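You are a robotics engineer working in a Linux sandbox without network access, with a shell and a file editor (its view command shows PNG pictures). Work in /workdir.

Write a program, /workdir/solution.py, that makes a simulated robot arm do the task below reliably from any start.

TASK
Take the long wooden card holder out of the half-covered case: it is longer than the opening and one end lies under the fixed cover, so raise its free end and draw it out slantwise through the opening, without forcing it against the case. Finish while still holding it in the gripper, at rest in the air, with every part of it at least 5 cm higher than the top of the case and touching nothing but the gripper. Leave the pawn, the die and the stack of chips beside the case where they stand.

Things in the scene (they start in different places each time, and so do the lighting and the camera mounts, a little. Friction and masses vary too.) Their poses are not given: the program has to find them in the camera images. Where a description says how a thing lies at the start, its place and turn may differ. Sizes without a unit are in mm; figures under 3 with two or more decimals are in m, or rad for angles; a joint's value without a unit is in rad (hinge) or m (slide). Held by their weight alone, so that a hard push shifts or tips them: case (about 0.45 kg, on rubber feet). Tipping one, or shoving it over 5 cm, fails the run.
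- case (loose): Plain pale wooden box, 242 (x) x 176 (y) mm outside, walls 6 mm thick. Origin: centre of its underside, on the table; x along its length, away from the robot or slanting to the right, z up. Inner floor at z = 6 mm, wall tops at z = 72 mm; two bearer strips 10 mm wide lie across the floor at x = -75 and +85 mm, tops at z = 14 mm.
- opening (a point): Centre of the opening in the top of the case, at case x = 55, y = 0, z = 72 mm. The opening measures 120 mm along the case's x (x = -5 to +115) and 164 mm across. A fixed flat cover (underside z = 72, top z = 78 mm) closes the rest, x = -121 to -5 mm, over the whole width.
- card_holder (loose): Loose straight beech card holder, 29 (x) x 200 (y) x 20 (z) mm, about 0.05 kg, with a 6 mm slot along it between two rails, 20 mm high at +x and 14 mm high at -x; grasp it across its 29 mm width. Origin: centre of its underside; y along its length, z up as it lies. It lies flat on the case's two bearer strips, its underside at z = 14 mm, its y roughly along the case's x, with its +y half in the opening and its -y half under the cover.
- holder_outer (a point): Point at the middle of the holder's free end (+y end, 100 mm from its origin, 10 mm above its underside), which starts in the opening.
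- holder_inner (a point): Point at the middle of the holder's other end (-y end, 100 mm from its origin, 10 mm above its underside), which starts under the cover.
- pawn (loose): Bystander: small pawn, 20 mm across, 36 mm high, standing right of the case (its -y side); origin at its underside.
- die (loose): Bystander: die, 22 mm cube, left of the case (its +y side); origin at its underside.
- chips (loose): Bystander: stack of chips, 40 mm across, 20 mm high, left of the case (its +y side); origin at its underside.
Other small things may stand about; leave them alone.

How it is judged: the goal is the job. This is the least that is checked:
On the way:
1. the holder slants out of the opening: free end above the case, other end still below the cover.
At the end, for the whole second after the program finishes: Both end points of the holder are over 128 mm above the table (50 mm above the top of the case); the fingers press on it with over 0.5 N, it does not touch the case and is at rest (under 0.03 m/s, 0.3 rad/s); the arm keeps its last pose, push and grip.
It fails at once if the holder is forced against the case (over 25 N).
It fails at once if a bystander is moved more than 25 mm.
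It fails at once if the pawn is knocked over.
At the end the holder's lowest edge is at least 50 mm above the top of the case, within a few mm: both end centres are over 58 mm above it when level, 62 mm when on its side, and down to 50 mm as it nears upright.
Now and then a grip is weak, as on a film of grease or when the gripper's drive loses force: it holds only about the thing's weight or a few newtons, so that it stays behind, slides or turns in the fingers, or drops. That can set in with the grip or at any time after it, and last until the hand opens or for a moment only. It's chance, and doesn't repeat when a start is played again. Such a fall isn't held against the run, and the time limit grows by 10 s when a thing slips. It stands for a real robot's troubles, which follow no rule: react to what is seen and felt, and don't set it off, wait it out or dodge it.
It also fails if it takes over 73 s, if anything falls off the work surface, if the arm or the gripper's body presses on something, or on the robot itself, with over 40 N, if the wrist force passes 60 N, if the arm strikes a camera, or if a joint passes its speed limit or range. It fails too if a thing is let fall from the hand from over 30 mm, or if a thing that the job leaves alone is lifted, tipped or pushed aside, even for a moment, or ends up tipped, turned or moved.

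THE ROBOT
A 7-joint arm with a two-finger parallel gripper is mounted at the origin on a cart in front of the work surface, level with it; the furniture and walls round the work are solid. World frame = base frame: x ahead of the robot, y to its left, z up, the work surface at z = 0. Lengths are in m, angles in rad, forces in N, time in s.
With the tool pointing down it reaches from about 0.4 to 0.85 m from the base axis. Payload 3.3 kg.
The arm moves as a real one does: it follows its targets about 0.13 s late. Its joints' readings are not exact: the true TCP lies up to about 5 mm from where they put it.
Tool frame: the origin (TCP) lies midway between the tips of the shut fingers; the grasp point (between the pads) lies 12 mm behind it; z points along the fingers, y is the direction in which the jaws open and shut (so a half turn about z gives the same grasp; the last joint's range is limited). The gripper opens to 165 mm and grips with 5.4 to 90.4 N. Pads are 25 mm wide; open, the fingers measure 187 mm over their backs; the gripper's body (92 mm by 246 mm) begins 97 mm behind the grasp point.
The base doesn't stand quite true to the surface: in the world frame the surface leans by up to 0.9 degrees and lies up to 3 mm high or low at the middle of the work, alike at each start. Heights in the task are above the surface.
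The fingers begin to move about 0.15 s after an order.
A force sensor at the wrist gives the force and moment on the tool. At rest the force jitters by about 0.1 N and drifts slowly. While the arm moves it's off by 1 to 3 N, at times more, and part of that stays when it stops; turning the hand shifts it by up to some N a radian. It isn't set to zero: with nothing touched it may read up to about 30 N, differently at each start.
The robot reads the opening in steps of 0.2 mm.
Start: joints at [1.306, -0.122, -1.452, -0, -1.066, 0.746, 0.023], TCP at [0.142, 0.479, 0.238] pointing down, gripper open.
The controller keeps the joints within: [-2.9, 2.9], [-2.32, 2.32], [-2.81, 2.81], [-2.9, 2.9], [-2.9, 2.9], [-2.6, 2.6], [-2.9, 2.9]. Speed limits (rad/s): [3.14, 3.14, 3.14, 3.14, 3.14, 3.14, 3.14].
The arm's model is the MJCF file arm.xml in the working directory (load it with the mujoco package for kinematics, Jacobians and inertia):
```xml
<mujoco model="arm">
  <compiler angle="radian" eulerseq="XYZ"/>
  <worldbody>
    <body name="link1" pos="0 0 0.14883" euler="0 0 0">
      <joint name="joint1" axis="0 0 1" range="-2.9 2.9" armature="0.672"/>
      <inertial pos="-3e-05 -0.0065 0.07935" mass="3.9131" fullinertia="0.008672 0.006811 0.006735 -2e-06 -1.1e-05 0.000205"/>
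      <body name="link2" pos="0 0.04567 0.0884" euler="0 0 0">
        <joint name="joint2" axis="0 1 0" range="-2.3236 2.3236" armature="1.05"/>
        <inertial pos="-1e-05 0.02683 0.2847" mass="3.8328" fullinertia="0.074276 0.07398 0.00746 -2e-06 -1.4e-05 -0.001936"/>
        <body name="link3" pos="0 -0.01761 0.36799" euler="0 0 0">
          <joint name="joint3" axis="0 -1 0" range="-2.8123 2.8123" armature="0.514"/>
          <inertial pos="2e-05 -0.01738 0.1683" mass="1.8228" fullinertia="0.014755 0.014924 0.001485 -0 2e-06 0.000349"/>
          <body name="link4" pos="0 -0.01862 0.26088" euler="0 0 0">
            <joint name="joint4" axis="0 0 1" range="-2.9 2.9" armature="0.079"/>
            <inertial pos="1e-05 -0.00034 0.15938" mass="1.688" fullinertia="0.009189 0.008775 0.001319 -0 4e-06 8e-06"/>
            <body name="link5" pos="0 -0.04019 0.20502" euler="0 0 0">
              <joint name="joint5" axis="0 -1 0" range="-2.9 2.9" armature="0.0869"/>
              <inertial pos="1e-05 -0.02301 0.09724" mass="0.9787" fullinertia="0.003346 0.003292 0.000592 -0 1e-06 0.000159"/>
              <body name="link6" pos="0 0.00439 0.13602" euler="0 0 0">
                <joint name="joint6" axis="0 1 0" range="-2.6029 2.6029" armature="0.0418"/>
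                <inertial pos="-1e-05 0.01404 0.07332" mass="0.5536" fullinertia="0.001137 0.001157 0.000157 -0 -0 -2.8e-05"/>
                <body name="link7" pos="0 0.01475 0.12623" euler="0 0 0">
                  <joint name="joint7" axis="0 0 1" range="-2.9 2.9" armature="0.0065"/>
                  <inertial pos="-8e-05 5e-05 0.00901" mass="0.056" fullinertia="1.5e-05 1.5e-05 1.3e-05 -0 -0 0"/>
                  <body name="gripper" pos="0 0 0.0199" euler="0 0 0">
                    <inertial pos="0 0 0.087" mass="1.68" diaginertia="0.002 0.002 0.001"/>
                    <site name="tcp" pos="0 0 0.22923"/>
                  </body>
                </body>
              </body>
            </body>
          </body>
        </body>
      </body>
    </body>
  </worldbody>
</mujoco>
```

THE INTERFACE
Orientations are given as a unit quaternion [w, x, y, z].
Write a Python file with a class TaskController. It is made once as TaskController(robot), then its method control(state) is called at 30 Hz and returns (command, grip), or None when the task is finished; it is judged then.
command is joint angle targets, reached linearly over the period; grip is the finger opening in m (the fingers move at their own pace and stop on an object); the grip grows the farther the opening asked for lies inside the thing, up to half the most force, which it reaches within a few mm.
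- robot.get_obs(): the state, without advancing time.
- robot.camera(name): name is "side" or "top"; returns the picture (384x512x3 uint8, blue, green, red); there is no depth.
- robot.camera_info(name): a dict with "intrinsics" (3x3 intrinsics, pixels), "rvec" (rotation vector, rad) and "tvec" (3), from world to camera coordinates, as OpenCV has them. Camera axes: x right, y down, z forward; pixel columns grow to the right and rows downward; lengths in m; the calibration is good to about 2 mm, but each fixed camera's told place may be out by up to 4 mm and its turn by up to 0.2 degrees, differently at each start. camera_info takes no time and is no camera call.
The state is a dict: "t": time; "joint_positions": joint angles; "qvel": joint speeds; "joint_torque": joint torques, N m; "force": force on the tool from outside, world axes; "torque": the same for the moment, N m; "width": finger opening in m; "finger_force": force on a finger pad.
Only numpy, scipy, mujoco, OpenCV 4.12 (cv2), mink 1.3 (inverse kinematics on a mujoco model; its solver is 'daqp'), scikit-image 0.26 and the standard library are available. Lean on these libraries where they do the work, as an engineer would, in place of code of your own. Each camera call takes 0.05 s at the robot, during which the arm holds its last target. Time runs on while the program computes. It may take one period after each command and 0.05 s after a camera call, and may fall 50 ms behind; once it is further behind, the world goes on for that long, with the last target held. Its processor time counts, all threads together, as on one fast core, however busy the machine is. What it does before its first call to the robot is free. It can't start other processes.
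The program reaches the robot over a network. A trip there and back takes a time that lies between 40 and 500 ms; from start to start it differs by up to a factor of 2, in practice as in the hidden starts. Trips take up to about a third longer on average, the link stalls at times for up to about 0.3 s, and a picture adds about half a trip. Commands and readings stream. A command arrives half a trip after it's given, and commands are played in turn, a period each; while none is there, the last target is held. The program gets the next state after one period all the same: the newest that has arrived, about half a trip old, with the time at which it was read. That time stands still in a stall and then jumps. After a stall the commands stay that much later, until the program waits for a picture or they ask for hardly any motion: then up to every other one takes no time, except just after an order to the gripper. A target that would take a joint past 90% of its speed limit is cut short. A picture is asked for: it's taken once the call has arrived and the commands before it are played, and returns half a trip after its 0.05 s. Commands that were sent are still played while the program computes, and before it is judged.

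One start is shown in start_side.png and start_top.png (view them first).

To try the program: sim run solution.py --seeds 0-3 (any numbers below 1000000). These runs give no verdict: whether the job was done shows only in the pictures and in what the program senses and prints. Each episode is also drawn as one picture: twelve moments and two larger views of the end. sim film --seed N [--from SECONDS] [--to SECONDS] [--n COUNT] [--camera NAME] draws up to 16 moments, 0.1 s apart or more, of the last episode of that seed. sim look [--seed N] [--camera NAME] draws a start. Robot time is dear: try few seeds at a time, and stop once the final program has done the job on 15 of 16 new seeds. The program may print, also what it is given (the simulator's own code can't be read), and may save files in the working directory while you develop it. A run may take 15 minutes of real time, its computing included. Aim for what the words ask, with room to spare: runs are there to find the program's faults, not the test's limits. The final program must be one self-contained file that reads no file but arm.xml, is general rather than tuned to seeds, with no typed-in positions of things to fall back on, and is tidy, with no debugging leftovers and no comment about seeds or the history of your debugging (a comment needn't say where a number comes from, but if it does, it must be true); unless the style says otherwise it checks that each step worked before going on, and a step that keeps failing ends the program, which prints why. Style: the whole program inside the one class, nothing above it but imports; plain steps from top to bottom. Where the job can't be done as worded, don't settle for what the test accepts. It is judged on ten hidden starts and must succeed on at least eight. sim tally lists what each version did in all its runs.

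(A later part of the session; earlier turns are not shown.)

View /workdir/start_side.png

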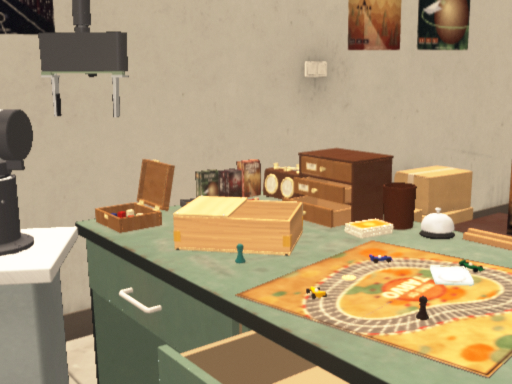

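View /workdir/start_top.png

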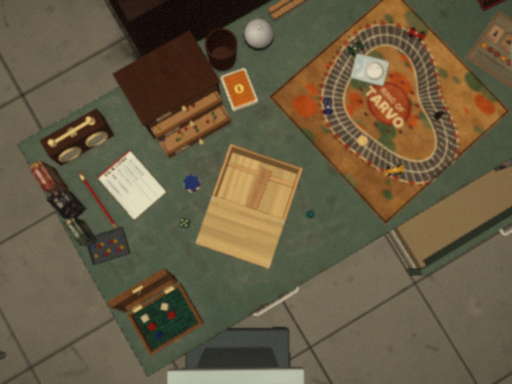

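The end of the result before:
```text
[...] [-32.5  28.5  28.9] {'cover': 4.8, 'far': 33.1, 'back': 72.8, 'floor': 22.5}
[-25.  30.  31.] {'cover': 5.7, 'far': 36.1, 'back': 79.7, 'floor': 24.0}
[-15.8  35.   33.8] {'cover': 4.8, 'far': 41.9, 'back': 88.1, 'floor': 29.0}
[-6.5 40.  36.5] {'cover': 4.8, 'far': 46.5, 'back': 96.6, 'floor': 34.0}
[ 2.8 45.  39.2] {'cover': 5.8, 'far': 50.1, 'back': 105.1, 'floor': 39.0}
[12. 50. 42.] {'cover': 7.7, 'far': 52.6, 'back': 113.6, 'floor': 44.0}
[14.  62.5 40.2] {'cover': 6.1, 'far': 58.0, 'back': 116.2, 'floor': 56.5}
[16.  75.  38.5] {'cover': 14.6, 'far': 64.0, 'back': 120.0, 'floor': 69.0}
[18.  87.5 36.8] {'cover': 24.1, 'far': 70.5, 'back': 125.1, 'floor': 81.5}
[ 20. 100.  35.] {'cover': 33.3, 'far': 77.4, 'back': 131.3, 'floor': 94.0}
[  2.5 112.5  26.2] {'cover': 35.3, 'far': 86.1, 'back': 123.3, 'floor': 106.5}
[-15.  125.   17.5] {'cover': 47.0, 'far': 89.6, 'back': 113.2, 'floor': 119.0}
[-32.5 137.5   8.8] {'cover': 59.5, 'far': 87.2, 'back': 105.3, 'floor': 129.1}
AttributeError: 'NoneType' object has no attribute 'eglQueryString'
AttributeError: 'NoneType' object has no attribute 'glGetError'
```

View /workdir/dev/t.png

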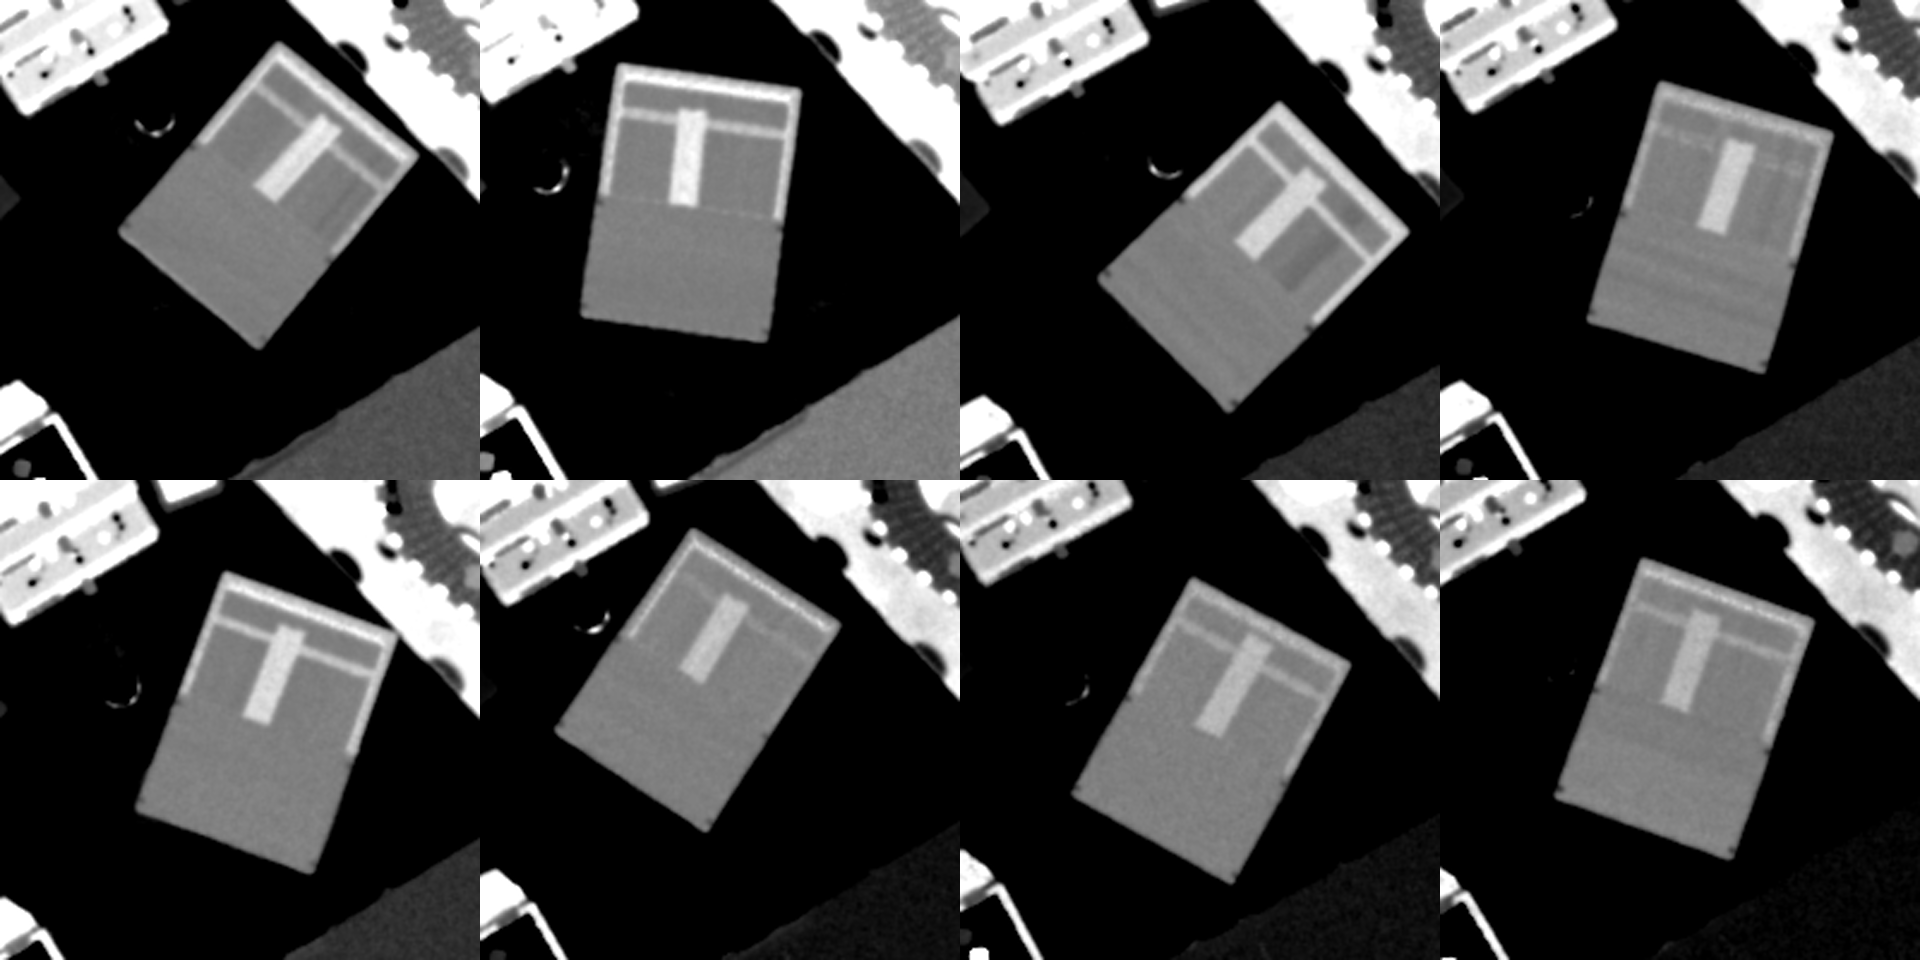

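```bash
cd /workdir; cat > dev/p1.py <<'E'
import cv2, mink, mujoco, numpy as np, pickle, time, os
from scipy.optimize import minimize
from scipy.ndimage import map_coordinates
from scipy.spatial.transform import Rotation as Rot
class TaskController:
    DT=1/30
    def __init__(s, robot):
        cv2.setNumThreads(1)
        s.robot=robot
        s.model=mujoco.MjModel.from_xml_path('arm.xml')
        s.ik=mink.Configuration(s.model)
        s.tool=mink.FrameTask('tcp','site',1.0,0.3,lm_damping=1e-3)
        s.posture=mink.PostureTask(s.model,cost=1e-2)
        s.limits=[mink.ConfigurationLimit(s.model)]
        s.steps=s.run(); s.log=[]; s.pics=[]
    def control(s,state):
        s.state=state
        r=next(s.steps,None)
        if r is None:
            pickle.dump(dict(log=s.log,pics=s.pics,case=s.case,info={n:s.robot.camera_info(n) for n in('top','side')}),open('/workdir/dev/r_%d.pkl'%(time.time()*1000),'wb'))
        else: s.log.append((dict(state),r))
        return r
    def pose(s,p,yaw=0,pitch=0):
        T=np.eye(4);T[:3,3]=p;T[:3,:3]=Rot.from_euler('ZY',[yaw,-pitch]).as_matrix();return T
    def project(s,name,P):
        i=s.robot.camera_info(name);c=(P@cv2.Rodrigues(np.array(i['rvec']))[0].T+i['tvec'])@i['intrinsics'].T
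        return c[...,:2]/c[...,2:]
    def sample(s,im,uv): return map_coordinates(im,[uv[...,1],uv[...,0]],order=1,mode='nearest')
    def tf(s,T,P): return P@T[:3,:3].T+T[:3,3]
    def find_case(s,img):
        im=cv2.GaussianBlur(img.astype(np.float32),(0,0),0.7);g,r=im[...,1],im[...,2]
        pale=((r>g*0.97)&(g>1.25*np.median(g))).astype(np.float32)
        xs,ys=np.arange(0.15,0.95,.005),np.arange(-.5,.5,.005)
        G=np.stack(np.broadcast_arrays(xs[:,None],ys[None],0.075),-1)
        plan=s.sample(pale,s.project('top',G))
        k=np.arange(-34,35)*.005;best=(-9,)
        for yaw in np.radians(np.arange(-100,60,4)):
            u=np.abs(k[:,None]*np.cos(yaw)+k*np.sin(yaw))-.121;v=np.abs(-k[:,None]*np.sin(yaw)+k*np.cos(yaw))-.088
            d=np.maximum(u,v);a=d<0;b=(d>0)&(d<.02)
            sc=cv2.filter2D(plan,-1,(a/a.sum()-b/b.sum()).astype(np.float32),borderType=cv2.BORDER_CONSTANT)
            i,j=np.unravel_index(sc.argmax(),sc.shape);best=max(best,(sc[i,j],xs[i],ys[j],yaw))
        P=[];N=[]
        for sg in(-1,1):
            for x in np.linspace(-.115,.115,40):P.append((x,sg*.088,.078 if x<-.005 else .072));N.append((0,sg,0))
            for y in np.linspace(-.082,.082,30):P.append((sg*.121,y,.078 if sg<0 else .072));N.append((sg,0,0))
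        P=np.array(P);N=np.array(N);w=np.clip(r-g,-15,25)
        PP=np.stack([P-.003*N,P+.003*N])
        def cost(p):
            a,b=s.sample(w,s.project('top',s.tf(s.pose((p[0],p[1],0),p[2]),PP)));return (b-a).mean()
        p=np.array(best[1:]);o=minimize(cost,p,method='Nelder-Mead',options=dict(initial_simplex=np.vstack([p,p+np.diag([.004,.004,.03])]),xatol=1e-4,fatol=1e-2))
        print('case',np.round(best,3),o.x.round(4),round(o.fun,1))
        return s.pose((o.x[0],o.x[1],0),o.x[2])
    def find_holder(s,img):
        im=cv2.GaussianBlur(img.astype(np.float32),(0,0),0.7)+1;a=np.log(im[...,2]/im[...,1])
        c=np.array([(x,y,.078) for x in np.linspace(-.11,-.02,10) for y in np.linspace(-.07,.07,10)])
        a=a-np.median(s.sample(a,s.project('top',s.tf(s.case,c))))
        P=[];N=[]
        for sg in(-1,1):
            for x in np.linspace(.015,.097,20):P.append((x,sg*.0145,.007));N.append((0,sg,0))
        for y in np.linspace(-.011,.011,8):P.append((.1,y,.007));N.append((1,0,0))
        P=np.array(P);N=np.array(N);PP=np.stack([P-.003*N,P+.003*N])
        def cost(p):
            i,o=s.sample(a,s.project('top',s.tf(s.case@s.pose((p[0],p[1],.024),p[2]),PP)));return (o-i).mean()
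        p=np.array(min(((0,y,t) for y in np.arange(-.05,.05,.004) for t in(-.1,0,.1)),key=cost))
        o=minimize(cost,p,method='Nelder-Mead',options=dict(initial_simplex=np.vstack([p,p+np.diag([.004,.004,.03])]),xatol=1e-4,fatol=1e-4))
        print('holder',o.x.round(4),round(o.fun,3));return o.x
    def fk(s,q):
        s.ik.update(q);return s.ik.get_transform_frame_to_world('tcp','site').as_matrix()
    def solve(s,T):
        s.ik.update(s.q);s.tool.set_target(mink.SE3.from_matrix(T));s.posture.set_target(s.q)
        for _ in range(2): s.ik.integrate_inplace(mink.solve_ik(s.ik,[s.tool,s.posture],1.0,'daqp',limits=s.limits),1.0)
        s.q=s.ik.q.copy()
    def move(s,Ts,dur,guard=None):
        from scipy.spatial.transform import Slerp
        Ts=np.array([s.T]+list(Ts));R=Rot.from_matrix(Ts[:,:3,:3])
        L=np.r_[0,np.cumsum(np.linalg.norm(np.diff(Ts[:,:3,3],axis=0),axis=1)+.1*(R[1:]*R[:-1].inv()).magnitude()+1e-6)]
        sl=Slerp(L,R);n=int(dur*30)
        for k in range(1,n+1):
            l=L[-1]*min(1,(1-np.cos(np.pi*k/n))/2);T=np.eye(4);T[:3,:3]=sl(l).as_matrix();T[:3,3]=[np.interp(l,L,Ts[:,i,3]) for i in range(3)]
            s.T=T;s.solve(T);yield s.q,s.grip
            if guard and guard():return True
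    def wait(s,d):
        for _ in range(int(d*30)): yield s.q,s.grip
    def snap(s,tag):
        s.pics.append((tag,s.robot.camera('top'),s.robot.camera('side'),s.robot.get_obs(),s.T.copy()))
        o=s.robot.get_obs();print(tag,round(o['t'],1),o['force'].round(1),o['torque'].round(3),round(o['width'],4),round(o['finger_force'],1),((s.fk(o['joint_positions'])-s.T)[:3,3]*1e3).round(1))
    def run(s):
        s.q=np.array(s.state['joint_positions']);s.T=s.fk(s.q);s.grip=.075
        print(s.T.round(2))
        s.snap('start');img=s.pics[0][1]
        s.case=s.find_case(img);hx,hy,ht=s.find_holder(img)
        H=s.case@s.pose((hx,hy,.024),ht)
        G=np.diag([-1.,1,-1,1]);G[:3,3]=(.05,0,-.011)
        up=s.pose((0,0,.22));g=H@G
        mid=up@g;mid[:3,3]=(.4,.3,.25)
        yield from s.move([mid,up@g],3)
        yield from s.move([s.pose((0,0,.1))@g],1.2)
        yield from s.wait(.6);s.snap('above')
        yield from s.move([s.pose((0,0,.005))@g],2)
        yield from s.wait(.8);s.snap('low')
        f0=s.state['force'].copy()
        for k in range(400):
            s.T=s.pose((0,0,-.003/30))@s.T;s.solve(s.T);yield s.q,s.grip
            if s.state['force'][2]-f0[2]>2.5:break
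        print('touch z',s.fk(s.state['joint_positions'])[:3,3].round(4),s.T[2,3])
        yield from s.move([s.pose((0,0,.007))@s.T],.4)
        s.grip=0.0
        yield from s.wait(2);s.snap('grasp')
        G=np.linalg.inv(H)@s.T
        def at(x,z,t):
            return s.case@s.pose((x/1e3,hy,z/1e3),0,np.radians(t))@s.pose((.1,0,.01))@G
        yield from s.move([at(-98,22,3),at(-89,19,14.5),at(-81,19,17.5),at(-55,22,21)],2.5)
        yield from s.wait(.6);s.snap('slant')
        yield from s.move([at(-20,28,29),at(15,42,40)],1.5)
        yield from s.wait(.6);s.snap('steep')
        yield from s.move([at(20,100,35)],1.)
        yield from s.wait(.6);s.snap('out')
        yield from s.move([at(-55,155,0)],1.5)
        yield from s.wait(.6);s.snap('end')
E
sim run dev/p1.py --seeds 0-3
```

```text
seed 0: ran (31.49 s, 0.12 s of it while the program computed)
  peaks (forces smoothed over 0.04 s; joint_speed as a share of its limit): {'wrist_N': 7.74, 'joint_speed': 0.44}
  printed:
    [[-0.28 -0.96 -0.    0.14]
     [-0.96  0.28 -0.    0.48]
     [ 0.    0.   -1.    0.24]
     [ 0.    0.    0.    1.  ]]
    start 0.9 [  7.7  14.5 -24.5] [ 0.633 -0.067  0.157] 0.1652 0.0 [-0.  0.  0.]
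    case [ 0.869  0.52  -0.095 -0.768] [ 0.5212 -0.0946 -0.7902] -23.3
    holder [0.0027 0.0099 0.025 ] -0.089
    above 6.8 [  9.4  10.5 -24.7] [ 0.475 -0.525 -0.044] 0.0751 0.0 [ 0.1 -0.   0. ]
    low 10.7 [  9.3  10.1 -24.3] [ 0.457 -0.522 -0.045] 0.0751 0.0 [ 0. -0.  0.]
    touch z [ 0.5662 -0.1242  0.0115] 0.009800000000000052
    grasp 16.8 [  9.3  10.1 -25.3] [ 0.451 -0.542 -0.044] 0.0287 45.1 [ 0. -0.  0.]
    slant 21.0 [  9.1  10.2 -23.8] [1.072 0.108 0.118] 0.0287 45.1 [-0.   0.1 -0. ]
    steep 24.1 [  8.7  10.3 -23.3] [1.518 0.663 0.25 ] 0.0287 45.1 [ 0. -0.  0.]
    out 26.9 [  8.8  10.2 -23. ] [1.399 0.522 0.219] 0.0287 45.1 [-0.   0.  -0.1]
    end 30.1 [  9.2  10.3 -25.2] [ 0.442 -0.536 -0.046] 0.0287 45.1 [ 0.  0. -0.]
seed 1: ran (30.81 s, 0.17 s of it while the program computed)
  peaks (forces smoothed over 0.04 s; joint_speed as a share of its limit): {'wrist_N': 7.14, 'joint_speed': 0.27}
  printed:
    [[-0.28 -0.96 -0.    0.14]
     [-0.96  0.28 -0.    0.48]
     [ 0.    0.   -1.    0.24]
     [ 0.    0.    0.    1.  ]]
    start 0.8 [  2.1 -13.9  -6.2] [ 0.023 -0.072  0.159] 0.1652 0.0 [-0.  0.  0.]
    case [ 0.892  0.54  -0.035 -0.14 ] [ 0.5407 -0.0356 -0.1598] -26.3
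    holder [-0.0068  0.0078  0.0322] -0.122
    above 6.8 [ -0.4 -13.6  -6.1] [-0.115 -0.088  0.21 ] 0.0751 0.0 [ 0.1 -0.   0. ]
    low 10.5 [ -0.3 -13.5  -6. ] [-0.107 -0.082  0.212] 0.0751 0.0 [ 0. -0. -0.]
    touch z [ 0.5848 -0.0332  0.0112] 0.009600000000000053
    grasp 16.7 [ -0.6 -13.5  -7.1] [-0.107 -0.117  0.209] 0.0289 44.6 [ 0. -0.  0.]
    slant 20.7 [ -0.9 -13.9  -7.5] [-0.1    0.511  0.167] 0.0289 44.6 [-0.  0. -0.]
    steep 23.8 [ -0.8 -13.1  -7.9] [-0.055  1.021  0.099] 0.0289 44.6 [ 0. -0.  0.]
    out 26.4 [ -0.5 -13.3  -7.7] [-0.065  0.895  0.116] 0.0289 44.6 [-0.1  0.  -0.1]
    end 29.4 [  0.  -13.5  -7.3] [-0.121 -0.121  0.199] 0.0289 44.6 [-0.  0. -0.]
seed 2: ran (29.89 s, 0.17 s of it while the program computed)
  peaks (forces smoothed over 0.04 s; joint_speed as a share of its limit): {'wrist_N': 6.7, 'joint_speed': 0.45}
  printed:
    [[-0.28 -0.96 -0.    0.14]
     [-0.96  0.28 -0.    0.48]
     [ 0.    0.   -1.    0.24]
     [ 0.    0.    0.    1.  ]]
    start 0.7 [ -0.7  -5.3 -21.3] [-0.078 -0.305  0.077] 0.1652 0.0 [0. 0. 0.]
    case [ 0.858  0.56  -0.085 -0.698] [ 0.5616 -0.0854 -0.7217] -24.8
    holder [ 0.0004  0.005  -0.0536] -0.109
    above 6.5 [ -1.6  -5.6 -20.9] [-0.158  0.232 -0.059] 0.0751 0.0 [ 0.1 -0.1  0. ]
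    low 10.2 [ -1.5  -5.6 -21. ] [-0.162  0.24  -0.052] 0.0751 0.0 [ 0.  -0.1 -0. ]
    touch z [ 0.6009 -0.1169  0.0117] 0.010100000000000046
    grasp 16.1 [ -1.5  -5.2 -21.6] [-0.183  0.222 -0.054] 0.0287 45.1 [ 0. -0.  0.]
    slant 20.1 [ -1.9  -5.2 -21.8] [ 0.161  0.619 -0.03 ] 0.0287 45.1 [-0.   0.1 -0. ]
    steep 23.0 [ -1.8  -5.9 -21.9] [ 0.449  0.931 -0.024] 0.0287 45.1 [0. 0. 0.]
    out 25.5 [ -1.8  -5.9 -21.7] [ 0.387  0.857 -0.026] 0.0287 45.1 [-0.1  0.  -0.1]
    end 28.5 [ -1.4  -5.6 -21.4] [-0.189  0.216 -0.045] 0.0287 45.1 [-0. -0. -0.]
seed 3: ran (33.32 s, 0.17 s of it while the program computed)
  peaks (forces smoothed over 0.04 s; joint_speed as a share of its limit): {'wrist_N': 9.15, 'joint_speed': 0.3}
  printed:
    [[-0.28 -0.96 -0.    0.14]
     [-0.96  0.28 -0.    0.48]
     [ 0.    0.   -1.    0.24]
     [ 0.    0.    0.    1.  ]]
    start 1.1 [ 6.9 -0.   0.9] [-0.008 -0.085  0.048] 0.1652 0.0 [-0.  0.  0.]
    case [ 0.879  0.53  -0.085 -0.279] [ 0.5286 -0.0846 -0.3046] -24.7
    holder [-0.0072 -0.0015 -0.0453] -0.082
    above 7.3 [ 6.7 -0.6  0.6] [-0.008 -0.073 -0.026] 0.0751 0.0 [ 0.1 -0.1 -0. ]
    low 11.4 [ 6.6 -1.   0.3] [-0.008 -0.077 -0.026] 0.0751 0.0 [ 0.  -0.1  0. ]
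    touch z [ 0.5683 -0.101   0.0116] 0.00950000000000005
    grasp 17.9 [ 7.2 -1.1  0.1] [-0.016 -0.101 -0.016] 0.0287 44.9 [0. 0. 0.]
    slant 22.2 [ 7.  -0.9  0.1] [ 0.159  0.451 -0.019] 0.0287 44.9 [-0.  0. -0.]
    steep 25.5 [ 6.6 -0.6  0.3] [ 0.317  0.9   -0.008] 0.0287 44.9 [0. 0. 0.]
    out 28.5 [ 6.7 -1.3 -0.1] [ 0.248  0.794 -0.021] 0.0287 44.9 [-0.1  0.  -0.1]
    end 31.8 [ 6.9 -0.9  0.2] [-0.01  -0.09  -0.018] 0.0287 44.9 [0. 0. 0.]
seed 0 drawn, picture: /workdir/pics/film_12_0.png
seed 1 drawn, picture: /workdir/pics/film_12_1.png
seed 2 drawn, picture: /workdir/pics/film_12_2.png
seed 3 drawn, picture: /workdir/pics/film_12_3.png
4 run
```

View /workdir/pics/film_12_0.png

```bash
cd /workdir; cat > dev/v3.py <<'E'
import pickle,glob,cv2,numpy as np
S=[];T=[]
for f in sorted(glob.glob('dev/r_*.pkl')):
    d=pickle.load(open(f,'rb'))
    S.append(np.hstack([cv2.resize(p[2][70:270,170:360],None,fx=2,fy=2,interpolation=cv2.INTER_CUBIC) for p in d['pics'] if p[0] in('above','slant','steep','out','end')]))
    T.append(np.hstack([cv2.resize(p[1][90:290,170:360],None,fx=2,fy=2,interpolation=cv2.INTER_CUBIC) for p in d['pics'] if p[0] in('above','slant','steep','out','end')]))
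cv2.imwrite('dev/s.png',np.vstack(S));cv2.imwrite('dev/t.png',np.vstack(T))
E
python dev/v3.py
```

View /workdir/dev/s.png

View /workdir/dev/t.png

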